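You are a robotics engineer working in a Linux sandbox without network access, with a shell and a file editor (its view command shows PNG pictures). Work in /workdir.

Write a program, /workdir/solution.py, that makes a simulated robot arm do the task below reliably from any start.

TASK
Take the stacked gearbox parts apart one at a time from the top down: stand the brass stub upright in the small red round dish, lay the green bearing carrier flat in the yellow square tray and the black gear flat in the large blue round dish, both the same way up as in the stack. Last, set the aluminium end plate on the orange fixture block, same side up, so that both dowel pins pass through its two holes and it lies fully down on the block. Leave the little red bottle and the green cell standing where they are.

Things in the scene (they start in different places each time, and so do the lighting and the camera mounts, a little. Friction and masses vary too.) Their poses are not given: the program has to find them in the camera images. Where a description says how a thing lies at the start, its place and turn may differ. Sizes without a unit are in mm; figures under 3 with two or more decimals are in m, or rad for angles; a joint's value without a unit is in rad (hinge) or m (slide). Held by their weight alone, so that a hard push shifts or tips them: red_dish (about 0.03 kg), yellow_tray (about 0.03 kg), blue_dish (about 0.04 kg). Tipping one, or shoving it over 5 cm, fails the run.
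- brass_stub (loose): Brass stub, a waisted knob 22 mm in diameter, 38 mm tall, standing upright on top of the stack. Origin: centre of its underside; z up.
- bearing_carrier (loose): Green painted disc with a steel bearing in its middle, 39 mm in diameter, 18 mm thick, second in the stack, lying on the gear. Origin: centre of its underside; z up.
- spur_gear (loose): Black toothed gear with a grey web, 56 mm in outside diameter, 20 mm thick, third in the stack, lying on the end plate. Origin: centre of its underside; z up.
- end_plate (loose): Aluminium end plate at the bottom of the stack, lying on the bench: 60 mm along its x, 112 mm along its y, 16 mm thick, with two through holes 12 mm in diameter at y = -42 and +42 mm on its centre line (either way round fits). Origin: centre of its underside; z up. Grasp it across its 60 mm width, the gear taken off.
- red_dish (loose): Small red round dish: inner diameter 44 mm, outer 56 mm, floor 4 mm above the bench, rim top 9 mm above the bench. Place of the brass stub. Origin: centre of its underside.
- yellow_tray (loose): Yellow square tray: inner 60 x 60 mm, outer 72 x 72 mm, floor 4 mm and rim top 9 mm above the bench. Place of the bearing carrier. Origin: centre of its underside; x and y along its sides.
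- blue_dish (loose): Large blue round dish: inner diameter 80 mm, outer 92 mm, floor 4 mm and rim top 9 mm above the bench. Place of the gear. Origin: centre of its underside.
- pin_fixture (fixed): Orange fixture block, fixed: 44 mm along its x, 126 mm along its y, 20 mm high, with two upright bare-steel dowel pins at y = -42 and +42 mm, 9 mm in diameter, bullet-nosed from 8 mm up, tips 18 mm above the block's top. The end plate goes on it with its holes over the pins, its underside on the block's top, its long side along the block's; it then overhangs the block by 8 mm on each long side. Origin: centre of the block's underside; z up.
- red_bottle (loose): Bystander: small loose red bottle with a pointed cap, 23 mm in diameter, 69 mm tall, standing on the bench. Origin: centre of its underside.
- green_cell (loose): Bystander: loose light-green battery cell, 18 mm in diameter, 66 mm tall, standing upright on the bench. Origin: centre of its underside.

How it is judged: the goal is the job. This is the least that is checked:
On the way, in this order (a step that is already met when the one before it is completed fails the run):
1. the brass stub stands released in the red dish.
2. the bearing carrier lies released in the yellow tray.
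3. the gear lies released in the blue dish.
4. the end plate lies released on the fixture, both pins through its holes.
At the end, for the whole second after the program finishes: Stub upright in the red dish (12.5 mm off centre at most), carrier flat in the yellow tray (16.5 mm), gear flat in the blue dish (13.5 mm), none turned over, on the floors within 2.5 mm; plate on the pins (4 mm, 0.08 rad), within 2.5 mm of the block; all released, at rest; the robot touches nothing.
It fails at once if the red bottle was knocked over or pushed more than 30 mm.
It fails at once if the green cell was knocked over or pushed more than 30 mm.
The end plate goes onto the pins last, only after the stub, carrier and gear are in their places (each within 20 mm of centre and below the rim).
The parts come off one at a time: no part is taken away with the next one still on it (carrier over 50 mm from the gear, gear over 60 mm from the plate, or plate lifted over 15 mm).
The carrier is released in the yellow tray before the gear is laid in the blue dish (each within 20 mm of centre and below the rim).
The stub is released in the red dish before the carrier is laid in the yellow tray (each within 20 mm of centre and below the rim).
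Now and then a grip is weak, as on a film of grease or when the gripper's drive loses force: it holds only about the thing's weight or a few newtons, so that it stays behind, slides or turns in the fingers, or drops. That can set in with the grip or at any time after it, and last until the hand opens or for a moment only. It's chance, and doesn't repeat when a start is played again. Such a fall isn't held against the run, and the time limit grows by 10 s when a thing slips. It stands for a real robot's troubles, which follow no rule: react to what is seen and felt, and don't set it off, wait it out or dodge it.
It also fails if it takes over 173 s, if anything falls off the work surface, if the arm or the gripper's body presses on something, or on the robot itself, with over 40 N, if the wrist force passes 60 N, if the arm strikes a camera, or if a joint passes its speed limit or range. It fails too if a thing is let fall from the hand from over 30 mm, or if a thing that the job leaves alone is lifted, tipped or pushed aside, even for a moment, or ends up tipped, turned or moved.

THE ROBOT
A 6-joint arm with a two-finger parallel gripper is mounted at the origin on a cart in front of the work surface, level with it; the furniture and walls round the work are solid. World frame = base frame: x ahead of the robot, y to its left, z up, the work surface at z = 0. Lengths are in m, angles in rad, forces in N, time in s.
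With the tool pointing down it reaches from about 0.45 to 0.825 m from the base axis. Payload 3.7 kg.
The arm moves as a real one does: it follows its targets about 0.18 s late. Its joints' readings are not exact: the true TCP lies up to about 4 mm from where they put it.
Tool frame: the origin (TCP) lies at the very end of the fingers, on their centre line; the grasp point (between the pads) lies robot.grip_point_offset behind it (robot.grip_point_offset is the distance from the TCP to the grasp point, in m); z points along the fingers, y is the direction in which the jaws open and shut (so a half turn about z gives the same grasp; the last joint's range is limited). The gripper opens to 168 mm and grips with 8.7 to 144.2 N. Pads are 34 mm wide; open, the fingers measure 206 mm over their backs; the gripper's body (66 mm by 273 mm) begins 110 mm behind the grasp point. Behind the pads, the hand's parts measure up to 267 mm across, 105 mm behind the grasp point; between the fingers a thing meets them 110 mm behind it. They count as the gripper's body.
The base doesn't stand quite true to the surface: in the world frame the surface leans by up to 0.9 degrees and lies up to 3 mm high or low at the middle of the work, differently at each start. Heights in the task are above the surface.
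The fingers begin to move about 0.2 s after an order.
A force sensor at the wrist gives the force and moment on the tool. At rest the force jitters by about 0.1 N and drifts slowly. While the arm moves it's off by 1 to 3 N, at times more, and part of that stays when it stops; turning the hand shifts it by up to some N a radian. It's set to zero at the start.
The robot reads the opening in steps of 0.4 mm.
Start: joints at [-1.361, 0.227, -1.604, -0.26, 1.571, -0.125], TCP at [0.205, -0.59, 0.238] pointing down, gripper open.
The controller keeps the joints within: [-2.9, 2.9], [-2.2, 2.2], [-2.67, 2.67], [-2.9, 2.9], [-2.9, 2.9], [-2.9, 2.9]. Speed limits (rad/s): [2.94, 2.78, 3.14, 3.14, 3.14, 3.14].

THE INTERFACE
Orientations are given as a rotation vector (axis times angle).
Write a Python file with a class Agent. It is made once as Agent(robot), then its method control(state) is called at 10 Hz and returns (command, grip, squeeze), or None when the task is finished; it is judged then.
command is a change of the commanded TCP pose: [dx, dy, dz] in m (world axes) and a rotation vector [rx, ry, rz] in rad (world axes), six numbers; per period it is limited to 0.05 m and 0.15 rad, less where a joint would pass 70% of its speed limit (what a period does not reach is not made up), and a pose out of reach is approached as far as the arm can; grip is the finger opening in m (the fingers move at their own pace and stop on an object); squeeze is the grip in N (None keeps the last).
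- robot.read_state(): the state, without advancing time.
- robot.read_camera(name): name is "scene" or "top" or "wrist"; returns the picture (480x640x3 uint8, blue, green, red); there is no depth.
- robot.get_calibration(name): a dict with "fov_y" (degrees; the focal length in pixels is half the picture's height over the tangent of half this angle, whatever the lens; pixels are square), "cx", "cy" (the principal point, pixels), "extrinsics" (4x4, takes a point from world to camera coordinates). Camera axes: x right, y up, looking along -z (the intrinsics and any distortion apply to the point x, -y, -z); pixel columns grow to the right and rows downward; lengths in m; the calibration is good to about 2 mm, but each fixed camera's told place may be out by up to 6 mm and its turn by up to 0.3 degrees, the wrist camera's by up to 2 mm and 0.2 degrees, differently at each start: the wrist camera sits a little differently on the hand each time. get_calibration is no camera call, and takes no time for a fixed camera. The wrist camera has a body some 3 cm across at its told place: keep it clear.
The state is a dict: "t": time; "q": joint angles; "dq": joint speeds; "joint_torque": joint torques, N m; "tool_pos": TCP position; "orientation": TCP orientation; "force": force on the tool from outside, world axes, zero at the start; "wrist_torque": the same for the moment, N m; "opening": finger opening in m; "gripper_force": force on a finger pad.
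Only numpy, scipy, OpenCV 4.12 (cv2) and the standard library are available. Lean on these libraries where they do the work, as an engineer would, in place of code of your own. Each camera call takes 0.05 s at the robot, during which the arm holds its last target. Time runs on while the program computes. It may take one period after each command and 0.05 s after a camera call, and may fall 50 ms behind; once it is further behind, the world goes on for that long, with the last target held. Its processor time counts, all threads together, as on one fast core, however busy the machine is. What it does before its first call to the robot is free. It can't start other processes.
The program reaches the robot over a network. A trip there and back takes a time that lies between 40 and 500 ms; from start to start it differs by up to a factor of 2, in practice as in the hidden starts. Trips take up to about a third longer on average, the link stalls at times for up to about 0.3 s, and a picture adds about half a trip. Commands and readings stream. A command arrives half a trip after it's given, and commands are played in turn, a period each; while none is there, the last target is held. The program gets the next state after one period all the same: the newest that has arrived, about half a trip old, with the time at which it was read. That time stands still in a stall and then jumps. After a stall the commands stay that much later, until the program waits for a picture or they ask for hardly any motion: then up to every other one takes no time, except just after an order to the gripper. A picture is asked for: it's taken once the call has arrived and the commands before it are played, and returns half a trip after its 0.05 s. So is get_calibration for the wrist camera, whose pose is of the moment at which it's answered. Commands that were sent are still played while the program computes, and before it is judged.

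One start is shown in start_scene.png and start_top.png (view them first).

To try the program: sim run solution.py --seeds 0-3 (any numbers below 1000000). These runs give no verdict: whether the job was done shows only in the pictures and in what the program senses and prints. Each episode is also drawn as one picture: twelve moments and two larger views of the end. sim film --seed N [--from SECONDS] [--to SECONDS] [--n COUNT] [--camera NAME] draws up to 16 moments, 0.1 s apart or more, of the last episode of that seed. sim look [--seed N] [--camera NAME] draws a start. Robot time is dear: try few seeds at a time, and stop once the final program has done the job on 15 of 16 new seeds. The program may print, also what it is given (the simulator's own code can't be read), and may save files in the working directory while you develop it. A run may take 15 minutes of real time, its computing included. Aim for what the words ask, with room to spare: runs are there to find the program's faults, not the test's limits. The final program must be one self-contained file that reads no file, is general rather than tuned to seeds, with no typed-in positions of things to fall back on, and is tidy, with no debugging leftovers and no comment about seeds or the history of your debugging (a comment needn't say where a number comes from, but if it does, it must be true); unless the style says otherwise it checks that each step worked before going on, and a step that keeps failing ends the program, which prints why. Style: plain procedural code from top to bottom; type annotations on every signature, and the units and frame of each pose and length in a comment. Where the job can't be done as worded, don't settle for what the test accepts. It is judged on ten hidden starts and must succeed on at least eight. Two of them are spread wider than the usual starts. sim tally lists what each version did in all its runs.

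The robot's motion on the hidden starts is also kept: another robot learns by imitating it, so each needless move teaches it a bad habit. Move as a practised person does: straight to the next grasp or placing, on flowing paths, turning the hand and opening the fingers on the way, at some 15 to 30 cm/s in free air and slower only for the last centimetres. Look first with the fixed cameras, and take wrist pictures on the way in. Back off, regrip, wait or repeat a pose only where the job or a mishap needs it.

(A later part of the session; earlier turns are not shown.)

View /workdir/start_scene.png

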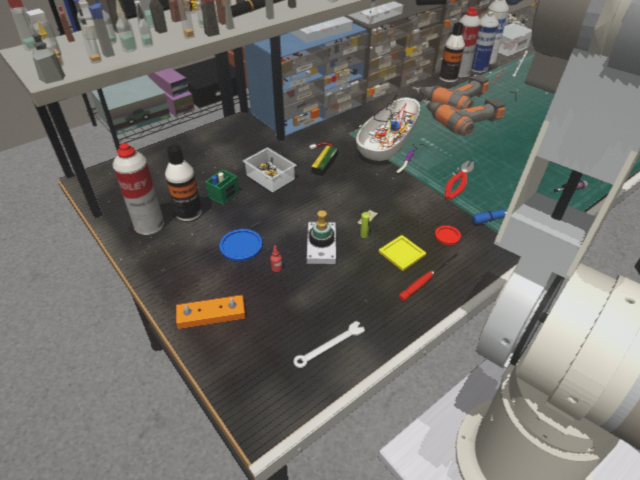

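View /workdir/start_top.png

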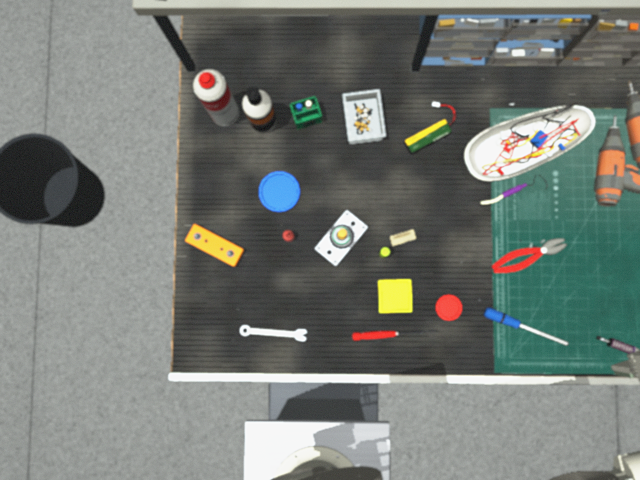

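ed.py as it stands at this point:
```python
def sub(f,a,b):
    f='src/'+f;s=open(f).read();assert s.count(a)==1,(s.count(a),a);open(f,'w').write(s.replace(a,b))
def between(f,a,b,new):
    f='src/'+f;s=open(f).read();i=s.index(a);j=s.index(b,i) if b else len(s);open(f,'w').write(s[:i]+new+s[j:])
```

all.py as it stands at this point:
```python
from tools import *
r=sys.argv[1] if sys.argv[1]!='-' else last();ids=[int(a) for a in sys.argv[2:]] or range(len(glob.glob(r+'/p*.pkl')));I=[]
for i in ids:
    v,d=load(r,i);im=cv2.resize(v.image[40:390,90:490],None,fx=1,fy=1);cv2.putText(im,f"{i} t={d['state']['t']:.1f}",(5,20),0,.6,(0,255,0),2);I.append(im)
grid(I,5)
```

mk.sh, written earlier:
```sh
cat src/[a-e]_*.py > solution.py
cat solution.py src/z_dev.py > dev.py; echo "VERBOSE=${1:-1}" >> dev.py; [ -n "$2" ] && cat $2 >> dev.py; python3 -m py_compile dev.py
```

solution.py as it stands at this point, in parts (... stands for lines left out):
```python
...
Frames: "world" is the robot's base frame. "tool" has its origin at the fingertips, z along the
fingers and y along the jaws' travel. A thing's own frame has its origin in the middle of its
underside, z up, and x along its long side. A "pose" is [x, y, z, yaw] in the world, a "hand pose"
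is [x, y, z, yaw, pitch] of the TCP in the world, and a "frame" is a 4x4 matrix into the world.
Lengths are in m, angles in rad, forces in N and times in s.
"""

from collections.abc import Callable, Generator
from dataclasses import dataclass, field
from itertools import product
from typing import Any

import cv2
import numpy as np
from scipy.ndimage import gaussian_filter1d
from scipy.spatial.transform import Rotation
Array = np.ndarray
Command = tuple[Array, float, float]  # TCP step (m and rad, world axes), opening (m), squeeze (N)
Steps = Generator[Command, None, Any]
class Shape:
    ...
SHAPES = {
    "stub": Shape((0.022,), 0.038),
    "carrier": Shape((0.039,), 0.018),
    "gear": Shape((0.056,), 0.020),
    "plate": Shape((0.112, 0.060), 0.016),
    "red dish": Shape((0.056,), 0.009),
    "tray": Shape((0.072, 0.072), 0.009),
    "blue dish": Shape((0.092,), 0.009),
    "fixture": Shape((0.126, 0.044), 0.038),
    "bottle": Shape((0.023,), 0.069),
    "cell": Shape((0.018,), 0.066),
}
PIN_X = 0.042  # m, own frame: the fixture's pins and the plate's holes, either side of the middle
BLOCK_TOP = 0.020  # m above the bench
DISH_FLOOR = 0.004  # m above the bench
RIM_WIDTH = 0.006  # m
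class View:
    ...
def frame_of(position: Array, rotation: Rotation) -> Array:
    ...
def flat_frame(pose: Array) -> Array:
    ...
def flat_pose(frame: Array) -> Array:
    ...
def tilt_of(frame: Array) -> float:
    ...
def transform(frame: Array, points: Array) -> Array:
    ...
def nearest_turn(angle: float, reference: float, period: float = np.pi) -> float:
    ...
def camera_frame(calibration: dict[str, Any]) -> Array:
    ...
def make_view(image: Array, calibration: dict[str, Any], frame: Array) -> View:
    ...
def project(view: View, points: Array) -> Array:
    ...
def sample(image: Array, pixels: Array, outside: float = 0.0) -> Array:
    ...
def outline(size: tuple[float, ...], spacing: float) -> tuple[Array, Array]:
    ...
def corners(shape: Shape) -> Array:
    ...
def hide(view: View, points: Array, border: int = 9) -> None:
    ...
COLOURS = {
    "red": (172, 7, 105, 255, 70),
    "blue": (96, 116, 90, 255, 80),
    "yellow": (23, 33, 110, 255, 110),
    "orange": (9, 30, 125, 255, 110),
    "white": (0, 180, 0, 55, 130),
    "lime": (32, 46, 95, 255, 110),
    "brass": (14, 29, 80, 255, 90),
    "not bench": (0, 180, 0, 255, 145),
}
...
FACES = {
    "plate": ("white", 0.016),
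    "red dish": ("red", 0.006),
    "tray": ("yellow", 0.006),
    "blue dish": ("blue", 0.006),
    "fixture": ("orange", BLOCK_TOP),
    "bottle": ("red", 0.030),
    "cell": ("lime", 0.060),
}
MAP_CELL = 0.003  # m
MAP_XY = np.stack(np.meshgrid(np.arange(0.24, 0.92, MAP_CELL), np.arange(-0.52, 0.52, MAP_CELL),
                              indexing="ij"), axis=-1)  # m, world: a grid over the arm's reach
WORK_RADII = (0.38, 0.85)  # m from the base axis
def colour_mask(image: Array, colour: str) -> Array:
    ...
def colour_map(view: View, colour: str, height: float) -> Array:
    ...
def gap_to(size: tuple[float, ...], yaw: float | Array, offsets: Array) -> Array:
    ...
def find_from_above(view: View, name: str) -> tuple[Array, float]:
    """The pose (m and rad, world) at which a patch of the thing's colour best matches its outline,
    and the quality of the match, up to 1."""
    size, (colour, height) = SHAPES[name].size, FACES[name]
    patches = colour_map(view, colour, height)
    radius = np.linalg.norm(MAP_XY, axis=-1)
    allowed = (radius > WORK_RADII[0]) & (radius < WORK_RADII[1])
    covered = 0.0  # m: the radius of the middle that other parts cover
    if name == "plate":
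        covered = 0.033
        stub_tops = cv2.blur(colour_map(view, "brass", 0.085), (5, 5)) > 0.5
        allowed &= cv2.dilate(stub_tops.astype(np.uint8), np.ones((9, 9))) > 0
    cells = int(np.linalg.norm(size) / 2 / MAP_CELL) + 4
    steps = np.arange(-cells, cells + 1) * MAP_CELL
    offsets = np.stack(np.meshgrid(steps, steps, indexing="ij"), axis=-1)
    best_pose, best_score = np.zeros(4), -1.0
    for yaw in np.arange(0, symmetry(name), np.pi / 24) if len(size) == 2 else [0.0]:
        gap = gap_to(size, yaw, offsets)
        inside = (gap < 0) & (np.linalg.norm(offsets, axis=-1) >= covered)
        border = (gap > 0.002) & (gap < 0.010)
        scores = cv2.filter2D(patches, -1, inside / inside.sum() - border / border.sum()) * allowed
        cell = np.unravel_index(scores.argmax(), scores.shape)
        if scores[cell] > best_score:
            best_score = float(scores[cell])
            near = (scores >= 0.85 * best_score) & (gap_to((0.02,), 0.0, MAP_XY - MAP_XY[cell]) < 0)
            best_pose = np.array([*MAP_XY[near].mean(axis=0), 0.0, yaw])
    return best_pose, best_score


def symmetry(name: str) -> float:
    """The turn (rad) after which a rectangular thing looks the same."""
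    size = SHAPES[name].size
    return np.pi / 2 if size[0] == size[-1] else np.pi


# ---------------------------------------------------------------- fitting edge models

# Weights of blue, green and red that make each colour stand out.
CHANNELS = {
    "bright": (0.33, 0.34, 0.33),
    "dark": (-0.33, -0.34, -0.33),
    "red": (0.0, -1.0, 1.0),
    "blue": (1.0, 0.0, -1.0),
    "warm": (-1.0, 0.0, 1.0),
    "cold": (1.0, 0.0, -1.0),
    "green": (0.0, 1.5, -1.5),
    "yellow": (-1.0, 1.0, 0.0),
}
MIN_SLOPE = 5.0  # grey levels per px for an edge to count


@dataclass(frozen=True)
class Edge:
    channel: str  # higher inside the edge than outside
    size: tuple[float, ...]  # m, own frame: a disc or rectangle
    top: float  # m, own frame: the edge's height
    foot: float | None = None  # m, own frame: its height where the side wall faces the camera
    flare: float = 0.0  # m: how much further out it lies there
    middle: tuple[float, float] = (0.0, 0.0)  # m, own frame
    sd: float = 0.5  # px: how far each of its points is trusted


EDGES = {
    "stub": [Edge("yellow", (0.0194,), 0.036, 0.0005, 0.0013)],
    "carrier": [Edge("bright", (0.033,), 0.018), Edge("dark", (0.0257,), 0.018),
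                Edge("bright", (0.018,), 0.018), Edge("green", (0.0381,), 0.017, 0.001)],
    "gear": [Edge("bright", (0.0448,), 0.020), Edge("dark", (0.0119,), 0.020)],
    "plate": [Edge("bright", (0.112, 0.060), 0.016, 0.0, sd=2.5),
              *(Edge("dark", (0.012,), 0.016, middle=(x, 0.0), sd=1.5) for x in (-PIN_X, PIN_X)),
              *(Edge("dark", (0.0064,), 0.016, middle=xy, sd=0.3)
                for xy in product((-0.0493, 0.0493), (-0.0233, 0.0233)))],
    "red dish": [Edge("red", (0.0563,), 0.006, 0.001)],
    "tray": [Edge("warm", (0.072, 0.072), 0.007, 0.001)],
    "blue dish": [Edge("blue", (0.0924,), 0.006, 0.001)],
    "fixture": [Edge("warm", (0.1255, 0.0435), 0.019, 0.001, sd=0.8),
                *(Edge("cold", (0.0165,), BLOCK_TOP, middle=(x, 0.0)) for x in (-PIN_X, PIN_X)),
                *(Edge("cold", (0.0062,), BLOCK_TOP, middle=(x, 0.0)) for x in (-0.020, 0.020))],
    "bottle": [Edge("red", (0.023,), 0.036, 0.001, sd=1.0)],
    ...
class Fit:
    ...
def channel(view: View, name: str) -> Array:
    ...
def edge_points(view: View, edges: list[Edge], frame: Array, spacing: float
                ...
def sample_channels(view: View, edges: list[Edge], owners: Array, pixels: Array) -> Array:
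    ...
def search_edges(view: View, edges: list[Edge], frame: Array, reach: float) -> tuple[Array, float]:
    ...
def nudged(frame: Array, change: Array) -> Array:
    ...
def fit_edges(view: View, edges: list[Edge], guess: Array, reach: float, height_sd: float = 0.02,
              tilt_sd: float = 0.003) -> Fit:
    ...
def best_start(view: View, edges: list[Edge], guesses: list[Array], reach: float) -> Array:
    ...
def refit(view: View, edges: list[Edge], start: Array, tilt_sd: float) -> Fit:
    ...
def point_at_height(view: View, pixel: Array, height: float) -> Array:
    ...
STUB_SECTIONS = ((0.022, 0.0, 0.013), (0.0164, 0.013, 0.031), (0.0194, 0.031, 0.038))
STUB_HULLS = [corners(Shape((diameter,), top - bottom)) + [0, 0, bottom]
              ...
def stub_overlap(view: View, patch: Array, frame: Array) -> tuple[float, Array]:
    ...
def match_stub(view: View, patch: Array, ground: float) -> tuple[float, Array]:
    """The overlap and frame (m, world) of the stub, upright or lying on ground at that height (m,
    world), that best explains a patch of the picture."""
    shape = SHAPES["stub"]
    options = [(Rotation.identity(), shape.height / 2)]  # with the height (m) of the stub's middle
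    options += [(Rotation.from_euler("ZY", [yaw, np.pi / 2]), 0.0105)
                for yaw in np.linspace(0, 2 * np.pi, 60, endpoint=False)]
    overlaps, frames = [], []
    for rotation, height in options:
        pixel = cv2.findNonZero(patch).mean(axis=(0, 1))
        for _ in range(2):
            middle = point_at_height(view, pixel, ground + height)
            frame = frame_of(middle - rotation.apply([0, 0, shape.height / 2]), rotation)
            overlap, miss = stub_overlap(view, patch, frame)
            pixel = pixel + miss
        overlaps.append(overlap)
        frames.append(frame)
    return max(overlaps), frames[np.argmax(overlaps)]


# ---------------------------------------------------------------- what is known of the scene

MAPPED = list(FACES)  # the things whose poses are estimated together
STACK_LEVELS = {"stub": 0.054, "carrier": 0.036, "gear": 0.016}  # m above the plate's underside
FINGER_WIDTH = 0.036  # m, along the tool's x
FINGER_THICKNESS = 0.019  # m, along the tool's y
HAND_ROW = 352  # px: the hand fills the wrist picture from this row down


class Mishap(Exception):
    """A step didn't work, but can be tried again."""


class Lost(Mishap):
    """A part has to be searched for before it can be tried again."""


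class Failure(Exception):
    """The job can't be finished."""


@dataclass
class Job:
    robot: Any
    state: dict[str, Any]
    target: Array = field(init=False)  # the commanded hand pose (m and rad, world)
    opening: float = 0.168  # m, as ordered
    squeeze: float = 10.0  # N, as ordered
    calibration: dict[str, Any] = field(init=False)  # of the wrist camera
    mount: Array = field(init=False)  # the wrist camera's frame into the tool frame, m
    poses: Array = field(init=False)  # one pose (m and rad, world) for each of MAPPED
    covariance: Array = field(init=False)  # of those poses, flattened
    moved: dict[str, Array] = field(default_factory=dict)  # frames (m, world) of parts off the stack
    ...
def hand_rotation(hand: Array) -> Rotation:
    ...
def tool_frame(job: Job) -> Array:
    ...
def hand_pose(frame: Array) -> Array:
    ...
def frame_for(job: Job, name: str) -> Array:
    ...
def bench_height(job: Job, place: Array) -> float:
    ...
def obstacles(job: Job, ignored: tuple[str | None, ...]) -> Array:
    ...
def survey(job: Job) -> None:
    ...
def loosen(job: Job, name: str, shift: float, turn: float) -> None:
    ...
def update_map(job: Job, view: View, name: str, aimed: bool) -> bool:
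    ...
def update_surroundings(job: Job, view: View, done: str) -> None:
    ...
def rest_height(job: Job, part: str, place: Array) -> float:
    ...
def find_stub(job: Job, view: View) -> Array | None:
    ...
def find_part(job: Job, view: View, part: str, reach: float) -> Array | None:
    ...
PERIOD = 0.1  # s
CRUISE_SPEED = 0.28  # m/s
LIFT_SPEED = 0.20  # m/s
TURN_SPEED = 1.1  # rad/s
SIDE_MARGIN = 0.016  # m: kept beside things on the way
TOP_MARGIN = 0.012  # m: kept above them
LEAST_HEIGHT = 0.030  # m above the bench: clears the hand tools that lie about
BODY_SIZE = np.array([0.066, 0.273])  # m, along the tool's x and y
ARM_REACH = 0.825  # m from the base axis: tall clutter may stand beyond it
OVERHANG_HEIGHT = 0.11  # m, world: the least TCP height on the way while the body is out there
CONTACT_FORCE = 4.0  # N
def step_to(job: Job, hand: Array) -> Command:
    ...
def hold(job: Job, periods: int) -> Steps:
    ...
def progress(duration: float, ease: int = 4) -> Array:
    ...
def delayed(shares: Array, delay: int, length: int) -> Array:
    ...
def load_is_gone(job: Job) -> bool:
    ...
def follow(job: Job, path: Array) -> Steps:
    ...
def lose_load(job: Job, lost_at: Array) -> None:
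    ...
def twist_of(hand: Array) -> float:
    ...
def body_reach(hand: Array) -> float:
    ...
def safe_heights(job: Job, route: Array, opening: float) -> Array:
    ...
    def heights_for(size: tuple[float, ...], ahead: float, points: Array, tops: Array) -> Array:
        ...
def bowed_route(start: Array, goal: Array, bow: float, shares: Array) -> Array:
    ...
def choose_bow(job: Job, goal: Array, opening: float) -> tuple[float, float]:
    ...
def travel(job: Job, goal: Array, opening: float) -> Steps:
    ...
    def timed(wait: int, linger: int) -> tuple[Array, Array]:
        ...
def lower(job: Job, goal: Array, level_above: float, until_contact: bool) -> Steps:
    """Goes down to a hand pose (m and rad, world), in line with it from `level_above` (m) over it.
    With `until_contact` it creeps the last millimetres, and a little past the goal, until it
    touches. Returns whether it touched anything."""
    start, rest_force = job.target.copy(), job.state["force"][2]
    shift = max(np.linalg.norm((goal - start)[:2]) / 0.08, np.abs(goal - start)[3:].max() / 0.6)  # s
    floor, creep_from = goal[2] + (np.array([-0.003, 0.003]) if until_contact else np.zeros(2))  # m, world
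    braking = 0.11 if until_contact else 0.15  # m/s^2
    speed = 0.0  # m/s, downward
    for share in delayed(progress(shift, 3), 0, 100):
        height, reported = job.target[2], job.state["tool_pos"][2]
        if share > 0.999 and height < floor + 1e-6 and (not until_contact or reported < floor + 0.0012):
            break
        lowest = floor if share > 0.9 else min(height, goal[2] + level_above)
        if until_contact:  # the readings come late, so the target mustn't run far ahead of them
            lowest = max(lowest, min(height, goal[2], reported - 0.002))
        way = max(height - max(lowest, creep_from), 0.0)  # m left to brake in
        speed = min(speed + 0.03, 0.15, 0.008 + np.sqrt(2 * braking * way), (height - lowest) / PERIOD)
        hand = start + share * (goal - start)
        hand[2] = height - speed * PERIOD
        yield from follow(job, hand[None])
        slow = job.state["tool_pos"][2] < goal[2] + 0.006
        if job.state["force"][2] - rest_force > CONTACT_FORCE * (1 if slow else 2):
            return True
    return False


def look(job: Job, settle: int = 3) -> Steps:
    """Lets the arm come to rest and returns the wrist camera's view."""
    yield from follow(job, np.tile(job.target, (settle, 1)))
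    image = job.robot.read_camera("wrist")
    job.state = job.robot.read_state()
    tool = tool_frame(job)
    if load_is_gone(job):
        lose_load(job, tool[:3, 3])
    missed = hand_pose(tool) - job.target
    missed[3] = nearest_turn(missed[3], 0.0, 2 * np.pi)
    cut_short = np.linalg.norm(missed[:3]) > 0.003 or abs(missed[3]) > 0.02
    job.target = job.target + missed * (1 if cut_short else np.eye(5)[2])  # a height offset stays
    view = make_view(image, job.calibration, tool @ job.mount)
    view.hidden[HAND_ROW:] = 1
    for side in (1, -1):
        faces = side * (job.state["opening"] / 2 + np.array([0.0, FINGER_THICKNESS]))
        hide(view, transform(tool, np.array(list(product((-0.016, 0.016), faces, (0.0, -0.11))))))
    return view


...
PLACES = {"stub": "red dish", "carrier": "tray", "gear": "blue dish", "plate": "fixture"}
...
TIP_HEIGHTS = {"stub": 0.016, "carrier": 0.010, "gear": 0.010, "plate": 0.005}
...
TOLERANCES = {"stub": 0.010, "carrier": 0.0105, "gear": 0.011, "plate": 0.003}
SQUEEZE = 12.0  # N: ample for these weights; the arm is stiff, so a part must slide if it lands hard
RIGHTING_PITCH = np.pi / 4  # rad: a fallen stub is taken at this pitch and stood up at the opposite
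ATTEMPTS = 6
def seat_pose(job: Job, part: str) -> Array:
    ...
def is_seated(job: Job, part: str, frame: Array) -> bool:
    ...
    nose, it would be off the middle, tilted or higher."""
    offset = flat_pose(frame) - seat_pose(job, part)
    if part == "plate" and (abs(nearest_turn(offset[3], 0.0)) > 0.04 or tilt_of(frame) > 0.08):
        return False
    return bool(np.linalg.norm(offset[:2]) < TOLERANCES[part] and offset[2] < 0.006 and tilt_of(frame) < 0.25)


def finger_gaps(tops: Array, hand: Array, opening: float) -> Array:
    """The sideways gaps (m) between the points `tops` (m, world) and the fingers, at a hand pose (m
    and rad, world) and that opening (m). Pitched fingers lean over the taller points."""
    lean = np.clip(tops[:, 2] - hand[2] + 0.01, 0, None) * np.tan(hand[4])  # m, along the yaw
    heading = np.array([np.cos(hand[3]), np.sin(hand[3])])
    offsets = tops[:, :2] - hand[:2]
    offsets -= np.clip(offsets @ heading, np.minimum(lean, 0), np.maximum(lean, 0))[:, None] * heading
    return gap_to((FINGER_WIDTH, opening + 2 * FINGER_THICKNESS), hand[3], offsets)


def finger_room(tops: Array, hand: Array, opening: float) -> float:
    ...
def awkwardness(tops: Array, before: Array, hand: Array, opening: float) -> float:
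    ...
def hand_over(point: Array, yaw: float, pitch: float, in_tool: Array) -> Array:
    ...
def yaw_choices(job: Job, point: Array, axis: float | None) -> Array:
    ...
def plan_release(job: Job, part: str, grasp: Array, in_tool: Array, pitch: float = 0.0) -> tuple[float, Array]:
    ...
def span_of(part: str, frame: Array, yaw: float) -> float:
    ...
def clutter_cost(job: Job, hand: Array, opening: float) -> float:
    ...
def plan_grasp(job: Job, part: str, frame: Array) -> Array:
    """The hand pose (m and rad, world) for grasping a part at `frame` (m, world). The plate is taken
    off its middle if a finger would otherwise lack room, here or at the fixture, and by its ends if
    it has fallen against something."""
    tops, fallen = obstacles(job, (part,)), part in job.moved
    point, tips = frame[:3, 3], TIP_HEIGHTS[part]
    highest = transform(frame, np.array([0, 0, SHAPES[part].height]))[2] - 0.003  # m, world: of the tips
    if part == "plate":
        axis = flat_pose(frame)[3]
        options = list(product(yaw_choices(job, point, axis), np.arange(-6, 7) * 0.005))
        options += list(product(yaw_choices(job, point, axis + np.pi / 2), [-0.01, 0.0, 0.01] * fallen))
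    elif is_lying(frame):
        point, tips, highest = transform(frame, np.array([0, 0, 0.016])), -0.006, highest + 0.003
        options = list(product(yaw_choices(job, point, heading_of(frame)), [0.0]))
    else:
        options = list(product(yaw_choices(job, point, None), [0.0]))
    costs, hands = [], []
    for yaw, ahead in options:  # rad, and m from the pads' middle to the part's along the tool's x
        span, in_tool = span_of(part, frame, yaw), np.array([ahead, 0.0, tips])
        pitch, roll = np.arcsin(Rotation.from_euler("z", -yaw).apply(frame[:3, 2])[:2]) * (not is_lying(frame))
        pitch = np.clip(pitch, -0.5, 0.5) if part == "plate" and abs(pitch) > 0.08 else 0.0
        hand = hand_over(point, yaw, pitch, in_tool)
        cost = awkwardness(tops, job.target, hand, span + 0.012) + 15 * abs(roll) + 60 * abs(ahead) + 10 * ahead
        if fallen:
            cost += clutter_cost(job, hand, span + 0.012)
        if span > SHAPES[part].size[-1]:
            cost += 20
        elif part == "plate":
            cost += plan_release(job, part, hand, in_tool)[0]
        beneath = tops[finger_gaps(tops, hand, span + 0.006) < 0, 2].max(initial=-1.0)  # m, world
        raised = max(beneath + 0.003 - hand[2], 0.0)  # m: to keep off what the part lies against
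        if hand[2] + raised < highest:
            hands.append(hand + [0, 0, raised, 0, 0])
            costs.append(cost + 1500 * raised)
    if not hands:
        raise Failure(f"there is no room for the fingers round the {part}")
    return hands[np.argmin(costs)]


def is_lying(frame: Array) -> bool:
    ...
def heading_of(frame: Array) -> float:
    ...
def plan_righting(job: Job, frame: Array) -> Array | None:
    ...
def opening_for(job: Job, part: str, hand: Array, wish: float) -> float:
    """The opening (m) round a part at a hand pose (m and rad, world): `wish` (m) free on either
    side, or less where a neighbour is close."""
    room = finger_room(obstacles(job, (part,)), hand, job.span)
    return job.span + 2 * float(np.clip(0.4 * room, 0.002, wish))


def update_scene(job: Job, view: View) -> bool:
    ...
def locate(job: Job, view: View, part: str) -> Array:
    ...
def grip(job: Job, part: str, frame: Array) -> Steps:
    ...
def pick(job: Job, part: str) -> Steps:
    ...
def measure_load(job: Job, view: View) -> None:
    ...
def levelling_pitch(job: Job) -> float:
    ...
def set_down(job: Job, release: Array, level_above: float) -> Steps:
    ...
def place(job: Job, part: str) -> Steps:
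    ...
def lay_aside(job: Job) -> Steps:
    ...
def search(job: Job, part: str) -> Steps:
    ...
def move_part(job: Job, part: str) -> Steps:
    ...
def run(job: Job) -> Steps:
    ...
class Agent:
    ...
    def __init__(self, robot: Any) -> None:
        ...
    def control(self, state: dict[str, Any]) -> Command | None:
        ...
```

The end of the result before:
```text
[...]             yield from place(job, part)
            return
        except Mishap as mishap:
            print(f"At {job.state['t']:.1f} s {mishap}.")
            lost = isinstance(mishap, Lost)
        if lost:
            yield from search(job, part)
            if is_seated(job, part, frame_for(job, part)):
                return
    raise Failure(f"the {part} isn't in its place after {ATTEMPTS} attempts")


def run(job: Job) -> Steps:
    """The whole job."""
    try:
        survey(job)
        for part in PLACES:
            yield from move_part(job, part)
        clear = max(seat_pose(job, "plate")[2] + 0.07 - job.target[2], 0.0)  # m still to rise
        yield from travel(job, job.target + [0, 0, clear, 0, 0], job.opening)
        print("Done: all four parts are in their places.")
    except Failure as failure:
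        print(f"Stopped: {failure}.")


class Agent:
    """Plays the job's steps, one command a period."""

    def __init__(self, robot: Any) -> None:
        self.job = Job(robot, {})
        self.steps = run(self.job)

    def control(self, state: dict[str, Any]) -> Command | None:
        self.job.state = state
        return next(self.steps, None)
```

```bash
cd /workdir; python3 - <<'E'
from ed import *
sub('a_head.py','Callable, Generator','Generator')
sub('b_vision.py','    "cold": (1.0, 0.0, -1.0),\n','')
s=open('src/b_vision.py').read().replace('Edge("cold"','Edge("blue"').replace('Edge("red", (0.023,)','Edge("red", (0.0222,)');open('src/b_vision.py','w').write(s)
between('b_vision.py','def symmetry','# ------','')
sub('b_vision.py','np.arange(0, symmetry(name), np.pi / 24)','np.arange(0, np.pi / 2 if size[0] == size[-1] else np.pi, np.pi / 24)')
sub('e_job.py','def finger_gaps','''def neighbours(job: Job, part: str, place: Array) -> Array:
    """Points (m, world) on the things that the fingers must avoid round a part at `place` (m, world).
    The plate overhangs the fixture, so on it the fixture is out of their way."""
    on_fixture = part == "plate" and np.linalg.norm(place[:2] - seat_pose(job, part)[:2]) < 0.035
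    return obstacles(job, (part, "fixture") if on_fixture else (part,))


def finger_gaps''')
sub('e_job.py','tops, fallen = obstacles(job, (part,)), part in job.moved','tops, fallen = neighbours(job, part, frame[:3, 3]), part in job.moved')
sub('e_job.py','finger_room(obstacles(job, (part,)), hand, job.span)','finger_room(neighbours(job, part, hand[:3]), hand, job.span)')
sub('d_motion.py','''    speed = 0.0  # m/s, downward
''','''    speed, waited = 0.0, 0  # m/s downward, and periods spent at the floor
''')
sub('d_motion.py','''        if share > 0.999 and height < floor + 1e-6 and (not until_contact or reported < floor + 0.0012):
''','''        waited += share > 0.999 and height < floor + 1e-6
        if waited and (not until_contact or reported < floor + 0.0012 or waited > 6):
''')
sub('d_motion.py','''    cut_short = np.linalg.norm(missed[:3]) > 0.003 or abs(missed[3]) > 0.02
    job.target = job.target + missed * (1 if cut_short else np.eye(5)[2])  # a height offset stays
''','''    if np.linalg.norm(missed[:3]) > 0.003 or abs(missed[3]) > 0.02:  # commands were cut short
        job.target += missed
    else:  # a sideways lag fades, but the arm keeps an offset in height
        job.target[2] += missed[2]
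''')
sub('c_world.py','# frames (m, world) of parts off the stack','# frames (m, world) of the parts handled so far')
E
cat >> hook2.py <<'E'
WHICH=('stub',);STUBYAW=-.7
_grip=grip;_lw=lower;T=[0]
def lower(job,goal,lv,uc):
    if not uc and job.span==.06 and not T[0]:
        T[0]=1;goal=goal+[0,0,.003,0,.22]
    return (yield from _lw(job,goal,lv,uc))
_ml=measure_load
def measure_load(job,view):
    _ml(job,view);P('load',job.load,job.load_frame[:3,3]*1000,round(levelling_pitch(job),3))
E
sh mk.sh 0 hook2.py; awk 'length>120' solution.py; sim run dev.py --seeds 108;python3 all.py -
```

View /workdir/m.png

```text
seed 108: ran (59.48 s, 1.66 s of it while the program computed)
  peaks (forces smoothed over 0.04 s; joint_speed as a share of its limit): {'wrist_N': 43.82, 'joint_speed': 0.7}
  printed:
    d/run_868ec8
    [  9.1] staged stub
    At 9.1 s staged.
    At 14.5 s the grip on the stub is 46 mm wide and 14 N strong.
    [ 23.3] lower stub touch True meas-goal -0.9 cmd-goal -2.9 [-0.8  0.7  5.3]
    [ 31.1] load stub [-12.4  -0.6  20.2] -0.784
    The red dish doesn't show from close by; going by the earlier pictures.
    [ 32.9] lower stub touch True meas-goal 0.8 cmd-goal -1.1 [-1.6 -1.2  8.2]
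    [ 39.1] load carrier [-0.4  0.  10.6] 0.0
    [ 40.2] lower carrier touch True meas-goal 0.4 cmd-goal -0.8 [-1.   1.1  5.8]
    [ 46.1] load gear [ 0.4  0.1 10.9] 0.0
    [ 47.7] lower gear touch True meas-goal -1.1 cmd-goal -3.0 [-2.3  0.8 10.2]
    [ 55.1] load plate [ 1.9 -0.2  6.6] 0.207
    [ 56.6] lower plate touch True meas-goal 1.0 cmd-goal -0.8 [-1.3  0.   8.5]
    Done: all four parts are in their places.
seed 108 drawn, picture: /workdir/pics/film_27_108.png
1 run
```

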